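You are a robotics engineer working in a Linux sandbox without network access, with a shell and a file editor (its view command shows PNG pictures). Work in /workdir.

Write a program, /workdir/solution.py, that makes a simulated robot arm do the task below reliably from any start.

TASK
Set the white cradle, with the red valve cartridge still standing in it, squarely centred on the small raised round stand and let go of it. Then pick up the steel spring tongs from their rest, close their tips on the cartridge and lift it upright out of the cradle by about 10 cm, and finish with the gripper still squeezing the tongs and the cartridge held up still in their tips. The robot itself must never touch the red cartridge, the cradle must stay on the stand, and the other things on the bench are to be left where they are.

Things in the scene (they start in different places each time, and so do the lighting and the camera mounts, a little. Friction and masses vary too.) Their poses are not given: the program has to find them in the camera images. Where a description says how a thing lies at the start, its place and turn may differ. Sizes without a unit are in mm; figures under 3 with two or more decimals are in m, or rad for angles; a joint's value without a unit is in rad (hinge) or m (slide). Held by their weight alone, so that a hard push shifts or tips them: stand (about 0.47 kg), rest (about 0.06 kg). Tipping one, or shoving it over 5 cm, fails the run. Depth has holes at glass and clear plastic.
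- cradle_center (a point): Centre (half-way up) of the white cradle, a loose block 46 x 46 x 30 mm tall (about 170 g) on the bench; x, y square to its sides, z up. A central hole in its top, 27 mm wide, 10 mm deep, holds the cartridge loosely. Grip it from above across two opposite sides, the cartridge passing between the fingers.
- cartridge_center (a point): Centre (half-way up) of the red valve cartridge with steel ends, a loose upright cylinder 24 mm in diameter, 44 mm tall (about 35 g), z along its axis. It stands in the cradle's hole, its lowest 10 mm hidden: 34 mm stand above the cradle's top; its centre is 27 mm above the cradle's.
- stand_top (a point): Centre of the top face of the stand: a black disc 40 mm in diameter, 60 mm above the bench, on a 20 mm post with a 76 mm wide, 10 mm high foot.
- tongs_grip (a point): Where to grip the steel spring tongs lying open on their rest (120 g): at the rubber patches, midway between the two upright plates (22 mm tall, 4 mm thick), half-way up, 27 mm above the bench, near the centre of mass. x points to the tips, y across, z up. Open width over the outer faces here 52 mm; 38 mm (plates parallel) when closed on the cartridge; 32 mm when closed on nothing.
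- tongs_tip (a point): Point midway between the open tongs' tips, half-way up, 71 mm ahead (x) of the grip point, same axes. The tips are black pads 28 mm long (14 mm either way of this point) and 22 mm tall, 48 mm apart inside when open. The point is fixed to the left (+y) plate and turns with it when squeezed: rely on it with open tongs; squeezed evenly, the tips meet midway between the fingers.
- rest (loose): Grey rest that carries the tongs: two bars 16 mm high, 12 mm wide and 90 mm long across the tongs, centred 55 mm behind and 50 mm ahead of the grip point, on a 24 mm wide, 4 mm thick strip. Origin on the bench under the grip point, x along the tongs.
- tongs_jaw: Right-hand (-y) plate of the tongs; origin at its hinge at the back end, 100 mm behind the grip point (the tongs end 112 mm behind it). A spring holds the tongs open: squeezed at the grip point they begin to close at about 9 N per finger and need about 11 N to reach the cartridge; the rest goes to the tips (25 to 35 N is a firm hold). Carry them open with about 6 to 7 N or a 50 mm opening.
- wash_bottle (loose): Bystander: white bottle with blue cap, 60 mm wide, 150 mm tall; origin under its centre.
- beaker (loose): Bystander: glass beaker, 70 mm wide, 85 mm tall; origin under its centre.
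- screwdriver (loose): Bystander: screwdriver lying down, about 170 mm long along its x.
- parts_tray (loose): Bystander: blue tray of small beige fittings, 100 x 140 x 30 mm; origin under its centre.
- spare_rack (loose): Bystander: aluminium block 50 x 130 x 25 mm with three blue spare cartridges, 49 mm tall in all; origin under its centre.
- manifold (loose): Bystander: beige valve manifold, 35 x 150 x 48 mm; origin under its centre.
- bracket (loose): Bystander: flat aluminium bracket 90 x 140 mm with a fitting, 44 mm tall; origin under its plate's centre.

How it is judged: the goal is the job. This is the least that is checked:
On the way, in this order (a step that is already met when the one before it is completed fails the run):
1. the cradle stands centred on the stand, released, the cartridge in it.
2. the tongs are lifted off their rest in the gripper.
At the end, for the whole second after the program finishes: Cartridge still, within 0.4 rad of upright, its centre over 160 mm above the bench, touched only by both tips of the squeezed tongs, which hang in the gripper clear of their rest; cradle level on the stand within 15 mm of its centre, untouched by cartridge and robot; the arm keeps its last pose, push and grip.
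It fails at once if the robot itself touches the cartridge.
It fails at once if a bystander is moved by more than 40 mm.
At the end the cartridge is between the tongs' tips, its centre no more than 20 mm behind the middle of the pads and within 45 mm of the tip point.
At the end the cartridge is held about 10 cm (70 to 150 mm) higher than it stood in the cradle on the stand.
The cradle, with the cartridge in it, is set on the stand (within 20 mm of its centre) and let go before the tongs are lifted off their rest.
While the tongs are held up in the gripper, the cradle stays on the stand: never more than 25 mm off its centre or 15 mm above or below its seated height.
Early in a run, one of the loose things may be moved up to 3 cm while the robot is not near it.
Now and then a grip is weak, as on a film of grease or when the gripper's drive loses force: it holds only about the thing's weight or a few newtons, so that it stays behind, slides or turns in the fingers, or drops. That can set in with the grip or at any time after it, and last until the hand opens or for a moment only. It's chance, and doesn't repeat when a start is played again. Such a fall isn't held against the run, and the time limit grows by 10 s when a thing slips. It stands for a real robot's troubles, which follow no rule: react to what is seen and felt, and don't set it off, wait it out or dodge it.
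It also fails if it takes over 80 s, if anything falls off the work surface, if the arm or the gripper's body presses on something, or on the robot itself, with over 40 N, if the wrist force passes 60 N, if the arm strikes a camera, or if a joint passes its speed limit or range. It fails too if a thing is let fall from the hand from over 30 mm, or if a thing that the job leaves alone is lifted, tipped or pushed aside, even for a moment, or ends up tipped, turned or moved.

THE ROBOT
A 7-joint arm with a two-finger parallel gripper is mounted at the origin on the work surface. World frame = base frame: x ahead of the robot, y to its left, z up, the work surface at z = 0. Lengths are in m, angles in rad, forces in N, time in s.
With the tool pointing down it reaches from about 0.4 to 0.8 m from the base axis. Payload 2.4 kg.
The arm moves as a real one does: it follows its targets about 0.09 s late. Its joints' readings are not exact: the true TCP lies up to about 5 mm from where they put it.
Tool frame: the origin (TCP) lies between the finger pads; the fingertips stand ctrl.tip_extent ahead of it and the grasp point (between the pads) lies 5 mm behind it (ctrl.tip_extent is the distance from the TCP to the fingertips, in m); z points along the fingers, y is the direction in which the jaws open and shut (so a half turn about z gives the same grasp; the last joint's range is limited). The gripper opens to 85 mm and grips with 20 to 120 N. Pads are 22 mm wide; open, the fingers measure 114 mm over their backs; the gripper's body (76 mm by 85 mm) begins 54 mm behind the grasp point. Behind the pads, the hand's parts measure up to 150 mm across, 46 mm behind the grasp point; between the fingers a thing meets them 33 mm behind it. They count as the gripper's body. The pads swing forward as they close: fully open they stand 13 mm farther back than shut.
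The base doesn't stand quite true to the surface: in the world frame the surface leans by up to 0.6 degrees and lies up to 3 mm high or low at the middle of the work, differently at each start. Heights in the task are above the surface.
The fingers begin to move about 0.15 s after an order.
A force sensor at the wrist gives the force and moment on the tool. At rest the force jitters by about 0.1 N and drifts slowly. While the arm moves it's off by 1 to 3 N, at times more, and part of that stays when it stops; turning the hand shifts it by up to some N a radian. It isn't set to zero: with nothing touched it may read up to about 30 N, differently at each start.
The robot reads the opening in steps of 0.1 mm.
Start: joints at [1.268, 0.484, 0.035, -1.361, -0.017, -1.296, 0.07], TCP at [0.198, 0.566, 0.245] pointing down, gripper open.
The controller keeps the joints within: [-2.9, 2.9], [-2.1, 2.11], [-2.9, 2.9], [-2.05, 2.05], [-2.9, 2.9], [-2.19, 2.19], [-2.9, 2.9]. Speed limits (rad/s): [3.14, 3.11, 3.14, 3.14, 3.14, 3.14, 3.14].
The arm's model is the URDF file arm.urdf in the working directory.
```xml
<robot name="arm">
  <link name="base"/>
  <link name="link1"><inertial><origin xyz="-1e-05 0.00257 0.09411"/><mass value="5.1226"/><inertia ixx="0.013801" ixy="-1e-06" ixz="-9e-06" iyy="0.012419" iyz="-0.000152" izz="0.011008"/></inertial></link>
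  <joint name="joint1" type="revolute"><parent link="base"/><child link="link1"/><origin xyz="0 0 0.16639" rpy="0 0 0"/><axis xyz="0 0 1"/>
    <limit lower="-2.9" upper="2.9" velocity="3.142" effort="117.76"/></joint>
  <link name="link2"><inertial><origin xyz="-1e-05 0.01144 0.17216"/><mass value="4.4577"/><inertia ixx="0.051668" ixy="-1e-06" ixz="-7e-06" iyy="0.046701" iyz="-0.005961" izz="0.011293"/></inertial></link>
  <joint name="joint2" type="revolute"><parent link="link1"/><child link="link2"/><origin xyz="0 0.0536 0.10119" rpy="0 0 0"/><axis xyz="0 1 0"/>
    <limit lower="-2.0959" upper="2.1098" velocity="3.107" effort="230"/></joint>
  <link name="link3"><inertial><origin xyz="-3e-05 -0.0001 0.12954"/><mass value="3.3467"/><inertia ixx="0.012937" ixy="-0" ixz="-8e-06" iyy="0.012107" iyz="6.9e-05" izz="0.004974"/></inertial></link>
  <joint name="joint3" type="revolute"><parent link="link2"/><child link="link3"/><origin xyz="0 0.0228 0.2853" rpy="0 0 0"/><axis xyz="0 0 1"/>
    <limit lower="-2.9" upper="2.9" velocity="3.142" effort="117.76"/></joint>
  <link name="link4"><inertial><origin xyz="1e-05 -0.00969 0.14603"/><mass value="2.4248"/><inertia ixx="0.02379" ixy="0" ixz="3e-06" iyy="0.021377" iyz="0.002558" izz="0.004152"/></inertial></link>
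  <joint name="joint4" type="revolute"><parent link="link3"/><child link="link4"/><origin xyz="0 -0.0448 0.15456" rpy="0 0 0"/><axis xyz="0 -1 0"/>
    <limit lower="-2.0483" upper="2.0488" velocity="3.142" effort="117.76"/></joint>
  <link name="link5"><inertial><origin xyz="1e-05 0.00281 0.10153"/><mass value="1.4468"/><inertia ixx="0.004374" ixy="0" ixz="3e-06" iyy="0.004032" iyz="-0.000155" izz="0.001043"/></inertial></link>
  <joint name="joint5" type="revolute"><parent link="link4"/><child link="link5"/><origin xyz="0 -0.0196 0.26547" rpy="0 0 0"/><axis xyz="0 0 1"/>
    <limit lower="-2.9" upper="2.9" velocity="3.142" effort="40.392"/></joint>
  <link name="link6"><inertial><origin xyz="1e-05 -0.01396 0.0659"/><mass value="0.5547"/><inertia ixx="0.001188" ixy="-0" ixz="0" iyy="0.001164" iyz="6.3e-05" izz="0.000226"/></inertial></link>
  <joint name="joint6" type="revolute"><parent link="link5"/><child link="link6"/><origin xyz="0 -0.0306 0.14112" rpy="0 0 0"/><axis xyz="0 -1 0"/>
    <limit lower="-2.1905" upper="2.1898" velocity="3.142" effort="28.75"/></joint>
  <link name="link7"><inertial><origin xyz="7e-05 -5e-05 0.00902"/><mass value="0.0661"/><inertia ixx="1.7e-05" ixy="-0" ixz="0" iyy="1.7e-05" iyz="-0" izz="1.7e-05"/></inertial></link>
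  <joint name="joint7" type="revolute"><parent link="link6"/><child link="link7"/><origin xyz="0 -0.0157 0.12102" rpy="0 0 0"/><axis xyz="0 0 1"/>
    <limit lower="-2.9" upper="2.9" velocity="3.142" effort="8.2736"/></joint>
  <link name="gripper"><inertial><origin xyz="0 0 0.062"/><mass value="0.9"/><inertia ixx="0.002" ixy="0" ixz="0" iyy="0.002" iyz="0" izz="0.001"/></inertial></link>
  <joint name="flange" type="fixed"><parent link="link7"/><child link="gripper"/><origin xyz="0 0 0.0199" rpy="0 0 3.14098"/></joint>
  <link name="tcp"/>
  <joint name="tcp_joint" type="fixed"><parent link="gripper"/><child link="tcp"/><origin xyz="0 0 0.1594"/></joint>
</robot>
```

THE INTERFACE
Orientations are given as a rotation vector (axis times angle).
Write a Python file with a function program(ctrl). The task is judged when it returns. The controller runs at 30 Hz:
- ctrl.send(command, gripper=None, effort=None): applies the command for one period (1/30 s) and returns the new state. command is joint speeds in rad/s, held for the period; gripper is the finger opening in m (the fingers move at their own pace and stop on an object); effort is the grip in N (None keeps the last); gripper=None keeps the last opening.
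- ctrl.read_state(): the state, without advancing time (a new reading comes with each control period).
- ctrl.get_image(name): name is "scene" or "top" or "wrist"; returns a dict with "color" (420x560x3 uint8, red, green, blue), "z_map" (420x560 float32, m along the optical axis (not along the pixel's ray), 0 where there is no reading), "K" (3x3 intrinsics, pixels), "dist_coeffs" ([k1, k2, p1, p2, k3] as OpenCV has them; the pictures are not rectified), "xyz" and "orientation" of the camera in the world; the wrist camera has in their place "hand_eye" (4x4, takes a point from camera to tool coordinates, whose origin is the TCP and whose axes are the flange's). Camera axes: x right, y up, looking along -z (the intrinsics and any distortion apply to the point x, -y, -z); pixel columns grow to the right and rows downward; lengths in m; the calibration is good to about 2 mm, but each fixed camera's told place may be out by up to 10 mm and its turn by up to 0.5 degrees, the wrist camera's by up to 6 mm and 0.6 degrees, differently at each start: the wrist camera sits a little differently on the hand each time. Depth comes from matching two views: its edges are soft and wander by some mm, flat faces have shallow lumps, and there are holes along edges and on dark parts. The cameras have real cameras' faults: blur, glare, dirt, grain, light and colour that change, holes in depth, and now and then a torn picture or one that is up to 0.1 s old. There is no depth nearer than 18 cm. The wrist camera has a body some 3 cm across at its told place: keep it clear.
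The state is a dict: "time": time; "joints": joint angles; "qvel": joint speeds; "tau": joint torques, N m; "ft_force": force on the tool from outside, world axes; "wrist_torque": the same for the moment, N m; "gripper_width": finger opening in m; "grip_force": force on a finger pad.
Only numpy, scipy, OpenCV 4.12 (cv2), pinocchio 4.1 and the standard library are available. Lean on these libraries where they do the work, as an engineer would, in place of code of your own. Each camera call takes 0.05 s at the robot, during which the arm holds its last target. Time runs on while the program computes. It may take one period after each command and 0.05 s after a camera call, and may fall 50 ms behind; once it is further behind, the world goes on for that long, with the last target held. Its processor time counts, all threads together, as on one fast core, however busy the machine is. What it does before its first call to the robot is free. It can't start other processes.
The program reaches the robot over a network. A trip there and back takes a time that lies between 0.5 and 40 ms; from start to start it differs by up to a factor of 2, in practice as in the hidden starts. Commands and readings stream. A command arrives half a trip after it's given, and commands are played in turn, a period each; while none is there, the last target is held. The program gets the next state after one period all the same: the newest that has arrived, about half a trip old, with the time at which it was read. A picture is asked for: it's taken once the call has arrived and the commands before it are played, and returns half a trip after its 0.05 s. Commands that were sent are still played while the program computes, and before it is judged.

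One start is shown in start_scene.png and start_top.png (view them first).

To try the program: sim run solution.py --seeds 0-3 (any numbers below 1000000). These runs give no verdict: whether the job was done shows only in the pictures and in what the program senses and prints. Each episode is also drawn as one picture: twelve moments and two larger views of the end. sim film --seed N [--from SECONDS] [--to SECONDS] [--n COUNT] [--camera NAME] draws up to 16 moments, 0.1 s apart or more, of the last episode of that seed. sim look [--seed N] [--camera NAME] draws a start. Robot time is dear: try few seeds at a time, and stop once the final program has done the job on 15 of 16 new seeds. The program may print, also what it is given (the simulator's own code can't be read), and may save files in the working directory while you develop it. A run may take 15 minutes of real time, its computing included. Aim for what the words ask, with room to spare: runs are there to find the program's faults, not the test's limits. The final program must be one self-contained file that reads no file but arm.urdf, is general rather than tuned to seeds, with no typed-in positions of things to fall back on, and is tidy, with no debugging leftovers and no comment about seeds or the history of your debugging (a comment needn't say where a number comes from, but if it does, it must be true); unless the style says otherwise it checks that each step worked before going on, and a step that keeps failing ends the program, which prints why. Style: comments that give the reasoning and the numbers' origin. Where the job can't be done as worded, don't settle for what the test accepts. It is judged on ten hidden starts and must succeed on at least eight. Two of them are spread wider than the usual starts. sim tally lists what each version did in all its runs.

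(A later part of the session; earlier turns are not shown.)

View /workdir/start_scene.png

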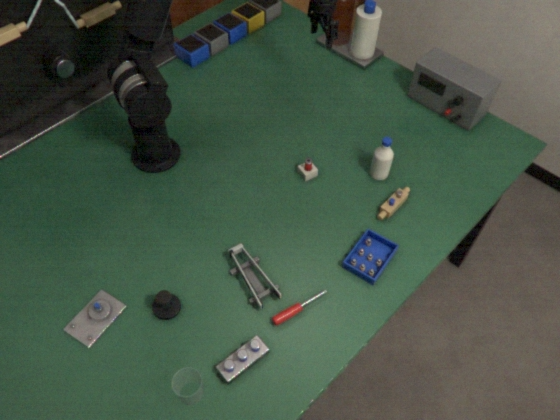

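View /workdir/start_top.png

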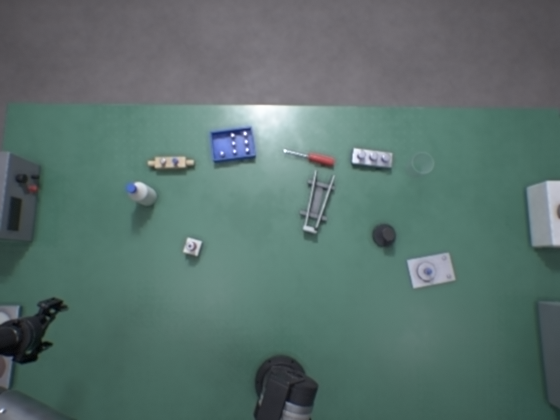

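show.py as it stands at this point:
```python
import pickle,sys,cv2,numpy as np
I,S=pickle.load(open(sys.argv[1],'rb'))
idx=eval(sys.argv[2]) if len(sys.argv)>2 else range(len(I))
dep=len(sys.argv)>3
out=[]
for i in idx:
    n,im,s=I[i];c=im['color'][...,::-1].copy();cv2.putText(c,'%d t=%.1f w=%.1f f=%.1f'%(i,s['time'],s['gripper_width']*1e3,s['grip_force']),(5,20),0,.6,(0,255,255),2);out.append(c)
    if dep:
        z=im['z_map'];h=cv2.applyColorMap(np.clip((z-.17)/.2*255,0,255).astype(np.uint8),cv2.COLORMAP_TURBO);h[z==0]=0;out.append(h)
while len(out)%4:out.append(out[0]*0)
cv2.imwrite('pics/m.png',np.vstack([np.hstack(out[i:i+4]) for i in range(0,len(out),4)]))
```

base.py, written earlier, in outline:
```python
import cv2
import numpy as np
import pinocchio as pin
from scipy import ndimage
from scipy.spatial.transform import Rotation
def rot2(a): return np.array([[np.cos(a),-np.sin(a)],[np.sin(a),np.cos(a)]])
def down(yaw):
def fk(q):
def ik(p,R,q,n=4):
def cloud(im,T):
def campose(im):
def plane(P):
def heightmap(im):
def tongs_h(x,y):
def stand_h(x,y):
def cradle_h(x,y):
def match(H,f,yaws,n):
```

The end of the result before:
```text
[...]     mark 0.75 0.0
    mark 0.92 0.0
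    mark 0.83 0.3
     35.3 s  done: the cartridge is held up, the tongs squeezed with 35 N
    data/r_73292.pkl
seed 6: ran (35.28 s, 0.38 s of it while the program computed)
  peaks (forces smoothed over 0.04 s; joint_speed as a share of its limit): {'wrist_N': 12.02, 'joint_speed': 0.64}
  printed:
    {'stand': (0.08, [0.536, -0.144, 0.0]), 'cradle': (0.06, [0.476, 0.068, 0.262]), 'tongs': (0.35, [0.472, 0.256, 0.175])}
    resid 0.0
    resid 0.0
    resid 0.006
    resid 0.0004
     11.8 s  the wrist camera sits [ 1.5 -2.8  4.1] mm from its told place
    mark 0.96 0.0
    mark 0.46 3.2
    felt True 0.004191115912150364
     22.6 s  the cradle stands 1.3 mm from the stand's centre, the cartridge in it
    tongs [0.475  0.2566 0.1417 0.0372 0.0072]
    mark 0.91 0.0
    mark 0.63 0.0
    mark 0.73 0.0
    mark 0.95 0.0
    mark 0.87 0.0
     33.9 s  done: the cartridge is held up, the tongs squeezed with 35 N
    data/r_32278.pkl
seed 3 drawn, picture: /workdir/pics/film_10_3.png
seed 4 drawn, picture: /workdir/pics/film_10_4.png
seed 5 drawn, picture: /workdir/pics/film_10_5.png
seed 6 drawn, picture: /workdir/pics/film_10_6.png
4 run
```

```bash
cd /workdir; python show.py data/r_32278.pkl "[11,12,13,14,15,16,17,18,19,20,-2,-1]"; cat > tr.py <<'E'
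import pickle,sys,numpy as np
from base import fk
I,S=pickle.load(open(sys.argv[1],'rb'));a,b,n=float(sys.argv[2]),float(sys.argv[3]),int(sys.argv[4])
for s,k in [x for x in S if a<x[0]['time']<b][::n]:print('%.2f w%.1f f%.1f'%(s['time'],s['gripper_width']*1e3,s['grip_force']),(fk(s['joints'])[:3,3]*1e3).round(1),s['ft_force'].round(1),k)
E
python tr.py data/r_32278.pkl 15 21 4
```

View /workdir/pics/m.png

```text
15.01 w72.0 f0.0 [479.6  74.9  48.1] [-4.  12.1  1.7] {}
15.14 w72.0 f0.0 [479.6  74.9  48.1] [-3.8 12.2  2. ] {}
15.28 w72.0 f0.0 [479.7  74.9  48.1] [-4.1 12.3  1.8] {}
15.41 w72.0 f0.0 [479.9  75.   48.1] [-3.8 12.5  2.3] {}
15.54 w72.0 f0.0 [480.6  75.1  41.7] [-4.2 12.1  1.2] {}
15.68 w72.0 f0.0 [478.8  74.8  35.7] [-3.9 12.1  1.5] {'gripper': 0.041, 'effort': 32.0}
15.81 w60.3 f0.0 [479.   74.8  35.6] [-4.1 12.3  1.8] {'gripper': 0.041, 'effort': 32.0}
15.94 w45.2 f33.2 [479.2  74.8  35.9] [-5.4 13.7  8.2] {}
16.23 w45.1 f32.8 [479.3  74.6  35.9] [-4.1 12.6  2.3] {}
16.37 w45.1 f33.0 [479.2  74.3  36.9] [-3.7 12.  -0.9] {}
16.50 w45.1 f33.0 [479.5  74.2  41.9] [-4.1 12.5  0. ] {}
16.71 w45.1 f33.0 [479.8  74.3  42.7] [-3.8 12.  -0.3] {}
16.84 w45.1 f33.0 [479.2  74.3  43.2] [-3.7 12.4 -1.1] {}
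16.98 w45.1 f32.6 [478.1  74.1  55.8] [-5.3 10.7 -0.7] {}
17.11 w44.7 f38.2 [479.3  74.4  83.3] [-4.4 12.6  2.3] {}
17.24 w44.7 f38.2 [480.9  74.8 104.8] [-3.8 12.4  1.4] {}
17.38 w44.7 f38.2 [480.4  74.6 108. ] [-4.2 12.7  0.2] {}
17.51 w44.7 f38.2 [480.3  71.  107.1] [-2.9 13.5 -0.5] {}
17.64 w44.7 f38.2 [482.9  57.7 106.6] [-4.9 13.2 -0.9] {}
17.77 w44.7 f38.2 [487.7  32.4 106.7] [-2.6 12.1  0.3] {}
17.91 w44.7 f38.2 [491.6  -2.5 106.7] [-4.6  9.2  1.4] {}
18.04 w44.7 f38.2 [493.1 -41.7 106.6] [-2.7 11.2  0.1] {}
18.18 w44.7 f38.2 [491.6 -78.1 106.6] [-3.5  7.6 -0.2] {}
18.31 w44.7 f38.2 [ 488.6 -105.5  106.5] [-4.4  9.5 -0.5] {}
18.44 w44.7 f38.2 [ 486.5 -120.3  106.6] [-3.9 10.  -0.3] {}
18.57 w44.7 f38.2 [ 486.  -123.7  106.7] [-4.2 10.7 -0.2] {}
18.71 w44.7 f38.2 [ 486.1 -123.8  106.8] [-3.8 10.8  0.1] {}
19.07 w44.7 f38.2 [ 486.1 -123.6  106.8] [-4.1 10.9 -0.2] {}
19.21 w44.7 f38.2 [ 487.3 -123.6  107.4] [-5.7 11.3 -0.4] {}
19.34 w44.7 f38.2 [ 499.2 -126.1  108.4] [-5.  10.9 -0.8] {}
19.48 w44.7 f38.2 [ 525.7 -132.3  109.2] [-3.9 10.8  0. ] {}
19.61 w44.7 f38.2 [ 550.8 -138.8  109.2] [-2.7  9.8  1.3] {}
19.74 w44.7 f38.2 [ 559.9 -141.4  108.7] [-3.4 10.7 -0. ] {}
19.88 w44.7 f38.2 [ 559.9 -141.8  107.1] [-3.  11.1 -0.1] {}
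20.01 w44.7 f38.2 [ 558.7 -142.   102. ] [-4.3 11.  -0.2] {}
20.14 w44.7 f38.2 [ 558.8 -142.3  101.7] [-4.1 11.2  0. ] {}
20.27 w44.7 f38.2 [ 559.3 -142.5  101.3] [-4.5 11.  -0.1] {}
20.41 w44.7 f38.3 [ 559.2 -142.6   99.7] [-4.  11.   0.1] {}
20.54 w44.7 f39.4 [ 559.3 -142.7   99.5] [-6.4 12.1 11.5] {}
20.68 w44.7 f39.4 [ 559.4 -142.8   99.5] [-6.3 12.1 11. ] {'gripper': 0.072, 'effort': 32.0}
20.81 w44.7 f39.4 [ 559.4 -142.8   99.5] [-6.1 12.1 11.1] {'gripper': 0.072, 'effort': 32.0}
20.94 w61.5 f0.0 [ 559.2 -142.8   98.4] [-4.1 11.   1.8] {'gripper': 0.072, 'effort': 32.0}
```

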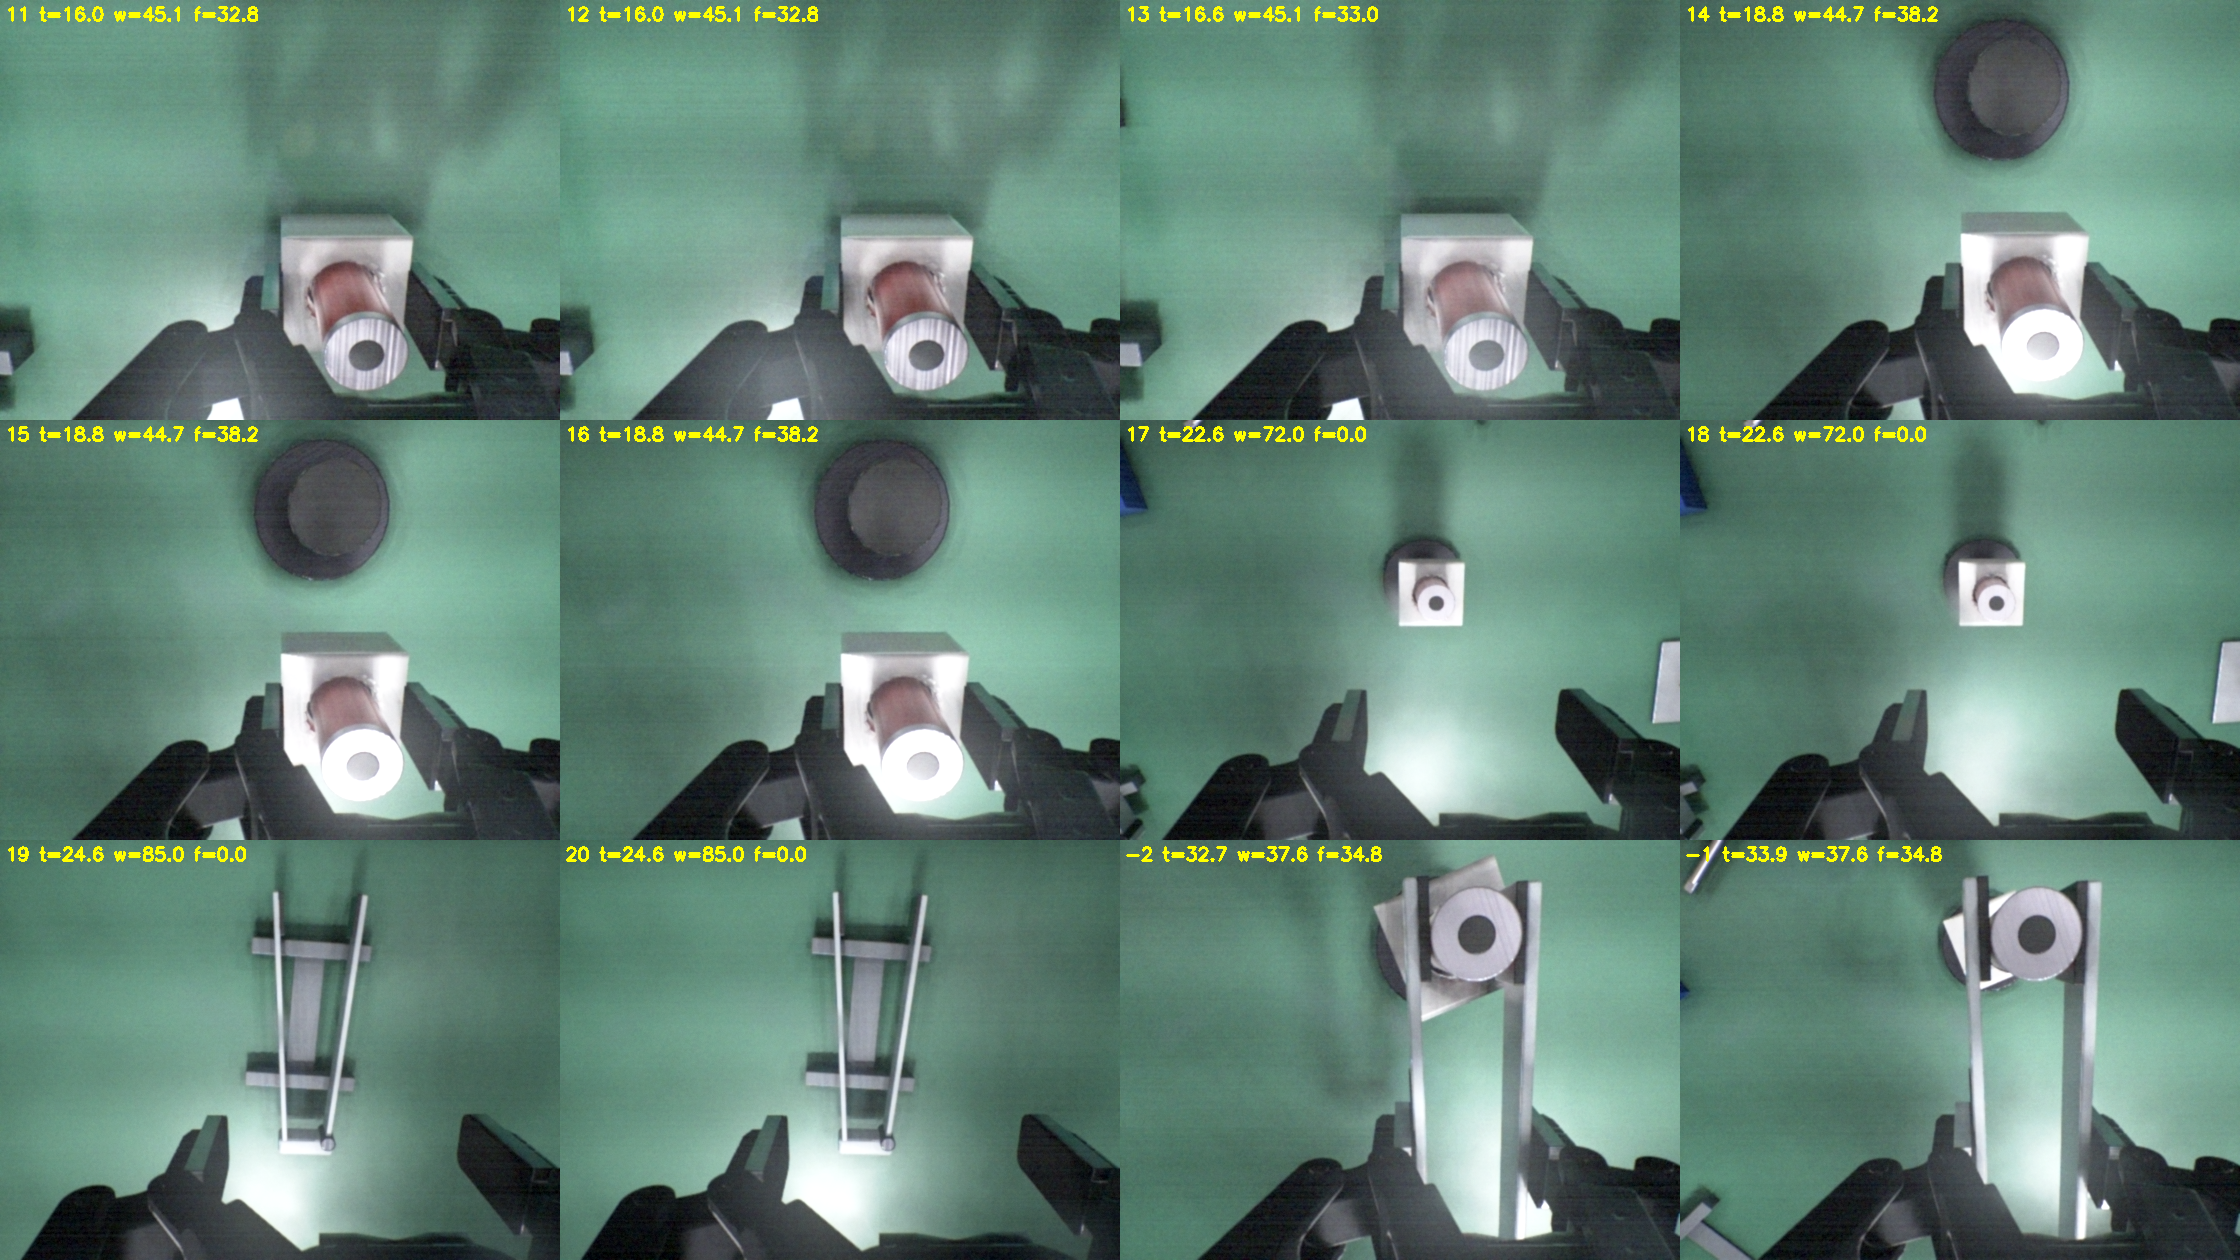

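```bash
cd /workdir; cat > inject.py <<'E'

import sys
_send=_Log.send
def _stack():
    f=sys._getframe();n=[]
    while f:n.append(f.f_code.co_name);f=f.f_back
    return n
def _inj(s,v,**k):
    d=s.__dict__
    if 'gripper' in k:d['g']=k['gripper']
    st=_stack()
    for i,(name,after,width,n) in enumerate(FAULTS):
        if all(x in st for x in name.split()) or d.get(i,0)>after:
            d[i]=d.get(i,0)+1
            if d[i]==after+1:print('INJECT',name,s.st['time'])
            if after<d[i]<=after+n:k=dict(k,gripper=width)
            elif d[i]==after+n+1:k=dict(k,gripper=d['g'])
    return _send(s,v,**k)
_Log.send=_inj
E
cat > inj.sh <<'E'
(cat solution.py logger.py; echo "FAULTS=$2"; cat inject.py) > devinj.py; sim run devinj.py --seeds $1 | grep -v resid
E
sh inj.sh 7 "[('carry_cradle',38,.049,6),('lift_cartridge travel',50,.057,8)]"; sh inj.sh 8 "[('lift_cartridge travel',45,.055,2),('pick_cradle move',75,.048,2)]"
```

```text
seed 7: ran (23.5 s, 0.2 s of it while the program computed)
  peaks (forces smoothed over 0.04 s; joint_speed as a share of its limit): {'wrist_N': 10.42, 'joint_speed': 0.64}
  printed:
    {'stand': (0.18, [0.544, -0.288, 0.0]), 'cradle': (0.11, [0.428, 0.304, 0.785]), 'tongs': (0.41, [0.58, 0.068, -0.524])}
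     10.3 s  the wrist camera sits [ 1.5 -0.3 -0.4] mm from its told place
    mark 0.99 0.0
    INJECT carry_cradle 17.075
     18.7 s  place_cradle: the cradle slipped out of the fingers
     20.8 s  place_cradle: the cartridge in the cradle is not seen
     21.4 s  place_cradle: the cartridge in the cradle is not seen
     22.1 s  place_cradle: the cartridge in the cradle is not seen
     22.1 s  stopped: place_cradle failed 4 times; the last time: the cartridge in the cradle is not seen
    data/r_5397.pkl
seed 7 drawn, picture: /workdir/pics/film_11_7.png
1 run
seed 8: ran (52.77 s, 0.48 s of it while the program computed)
  peaks (forces smoothed over 0.04 s; joint_speed as a share of its limit): {'wrist_N': 18.16, 'joint_speed': 0.64}
  printed:
    {'stand': (0.13, [0.44, -0.328, 0.0]), 'cradle': (0.06, [0.424, 0.052, 1.047]), 'tongs': (0.45, [0.528, 0.236, -0.0])}
     10.7 s  the wrist camera sits [ 2.2 -0.5  1.7] mm from its told place
    mark 0.99 0.0
    mark 0.87 0.0
    felt True 0.0011157745635795163
     22.5 s  the cradle stands 2.1 mm from the stand's centre, the cartridge in it
    tongs [ 0.523   0.2424 -0.0612  0.0371  0.0078]
    mark 0.93 0.3
    INJECT lift_cartridge travel 29.6417
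    mark 0.62 8.1
    mark 0.62 8.1
     37.4 s  use_tongs: the tongs slipped in the fingers
     39.4 s  the cradle stands 2.3 mm from the stand's centre, the cartridge in it
    tongs [ 0.5239  0.2434 -0.066   0.0372  0.0072]
    mark 0.92 0.3
    mark 0.62 0.0
    mark 0.68 0.0
    mark 0.94 0.0
    mark 0.77 0.0
     51.4 s  done: the cartridge is held up, the tongs squeezed with 36 N
    data/r_35278.pkl
seed 8 drawn, picture: /workdir/pics/film_12_8.png
1 run
```

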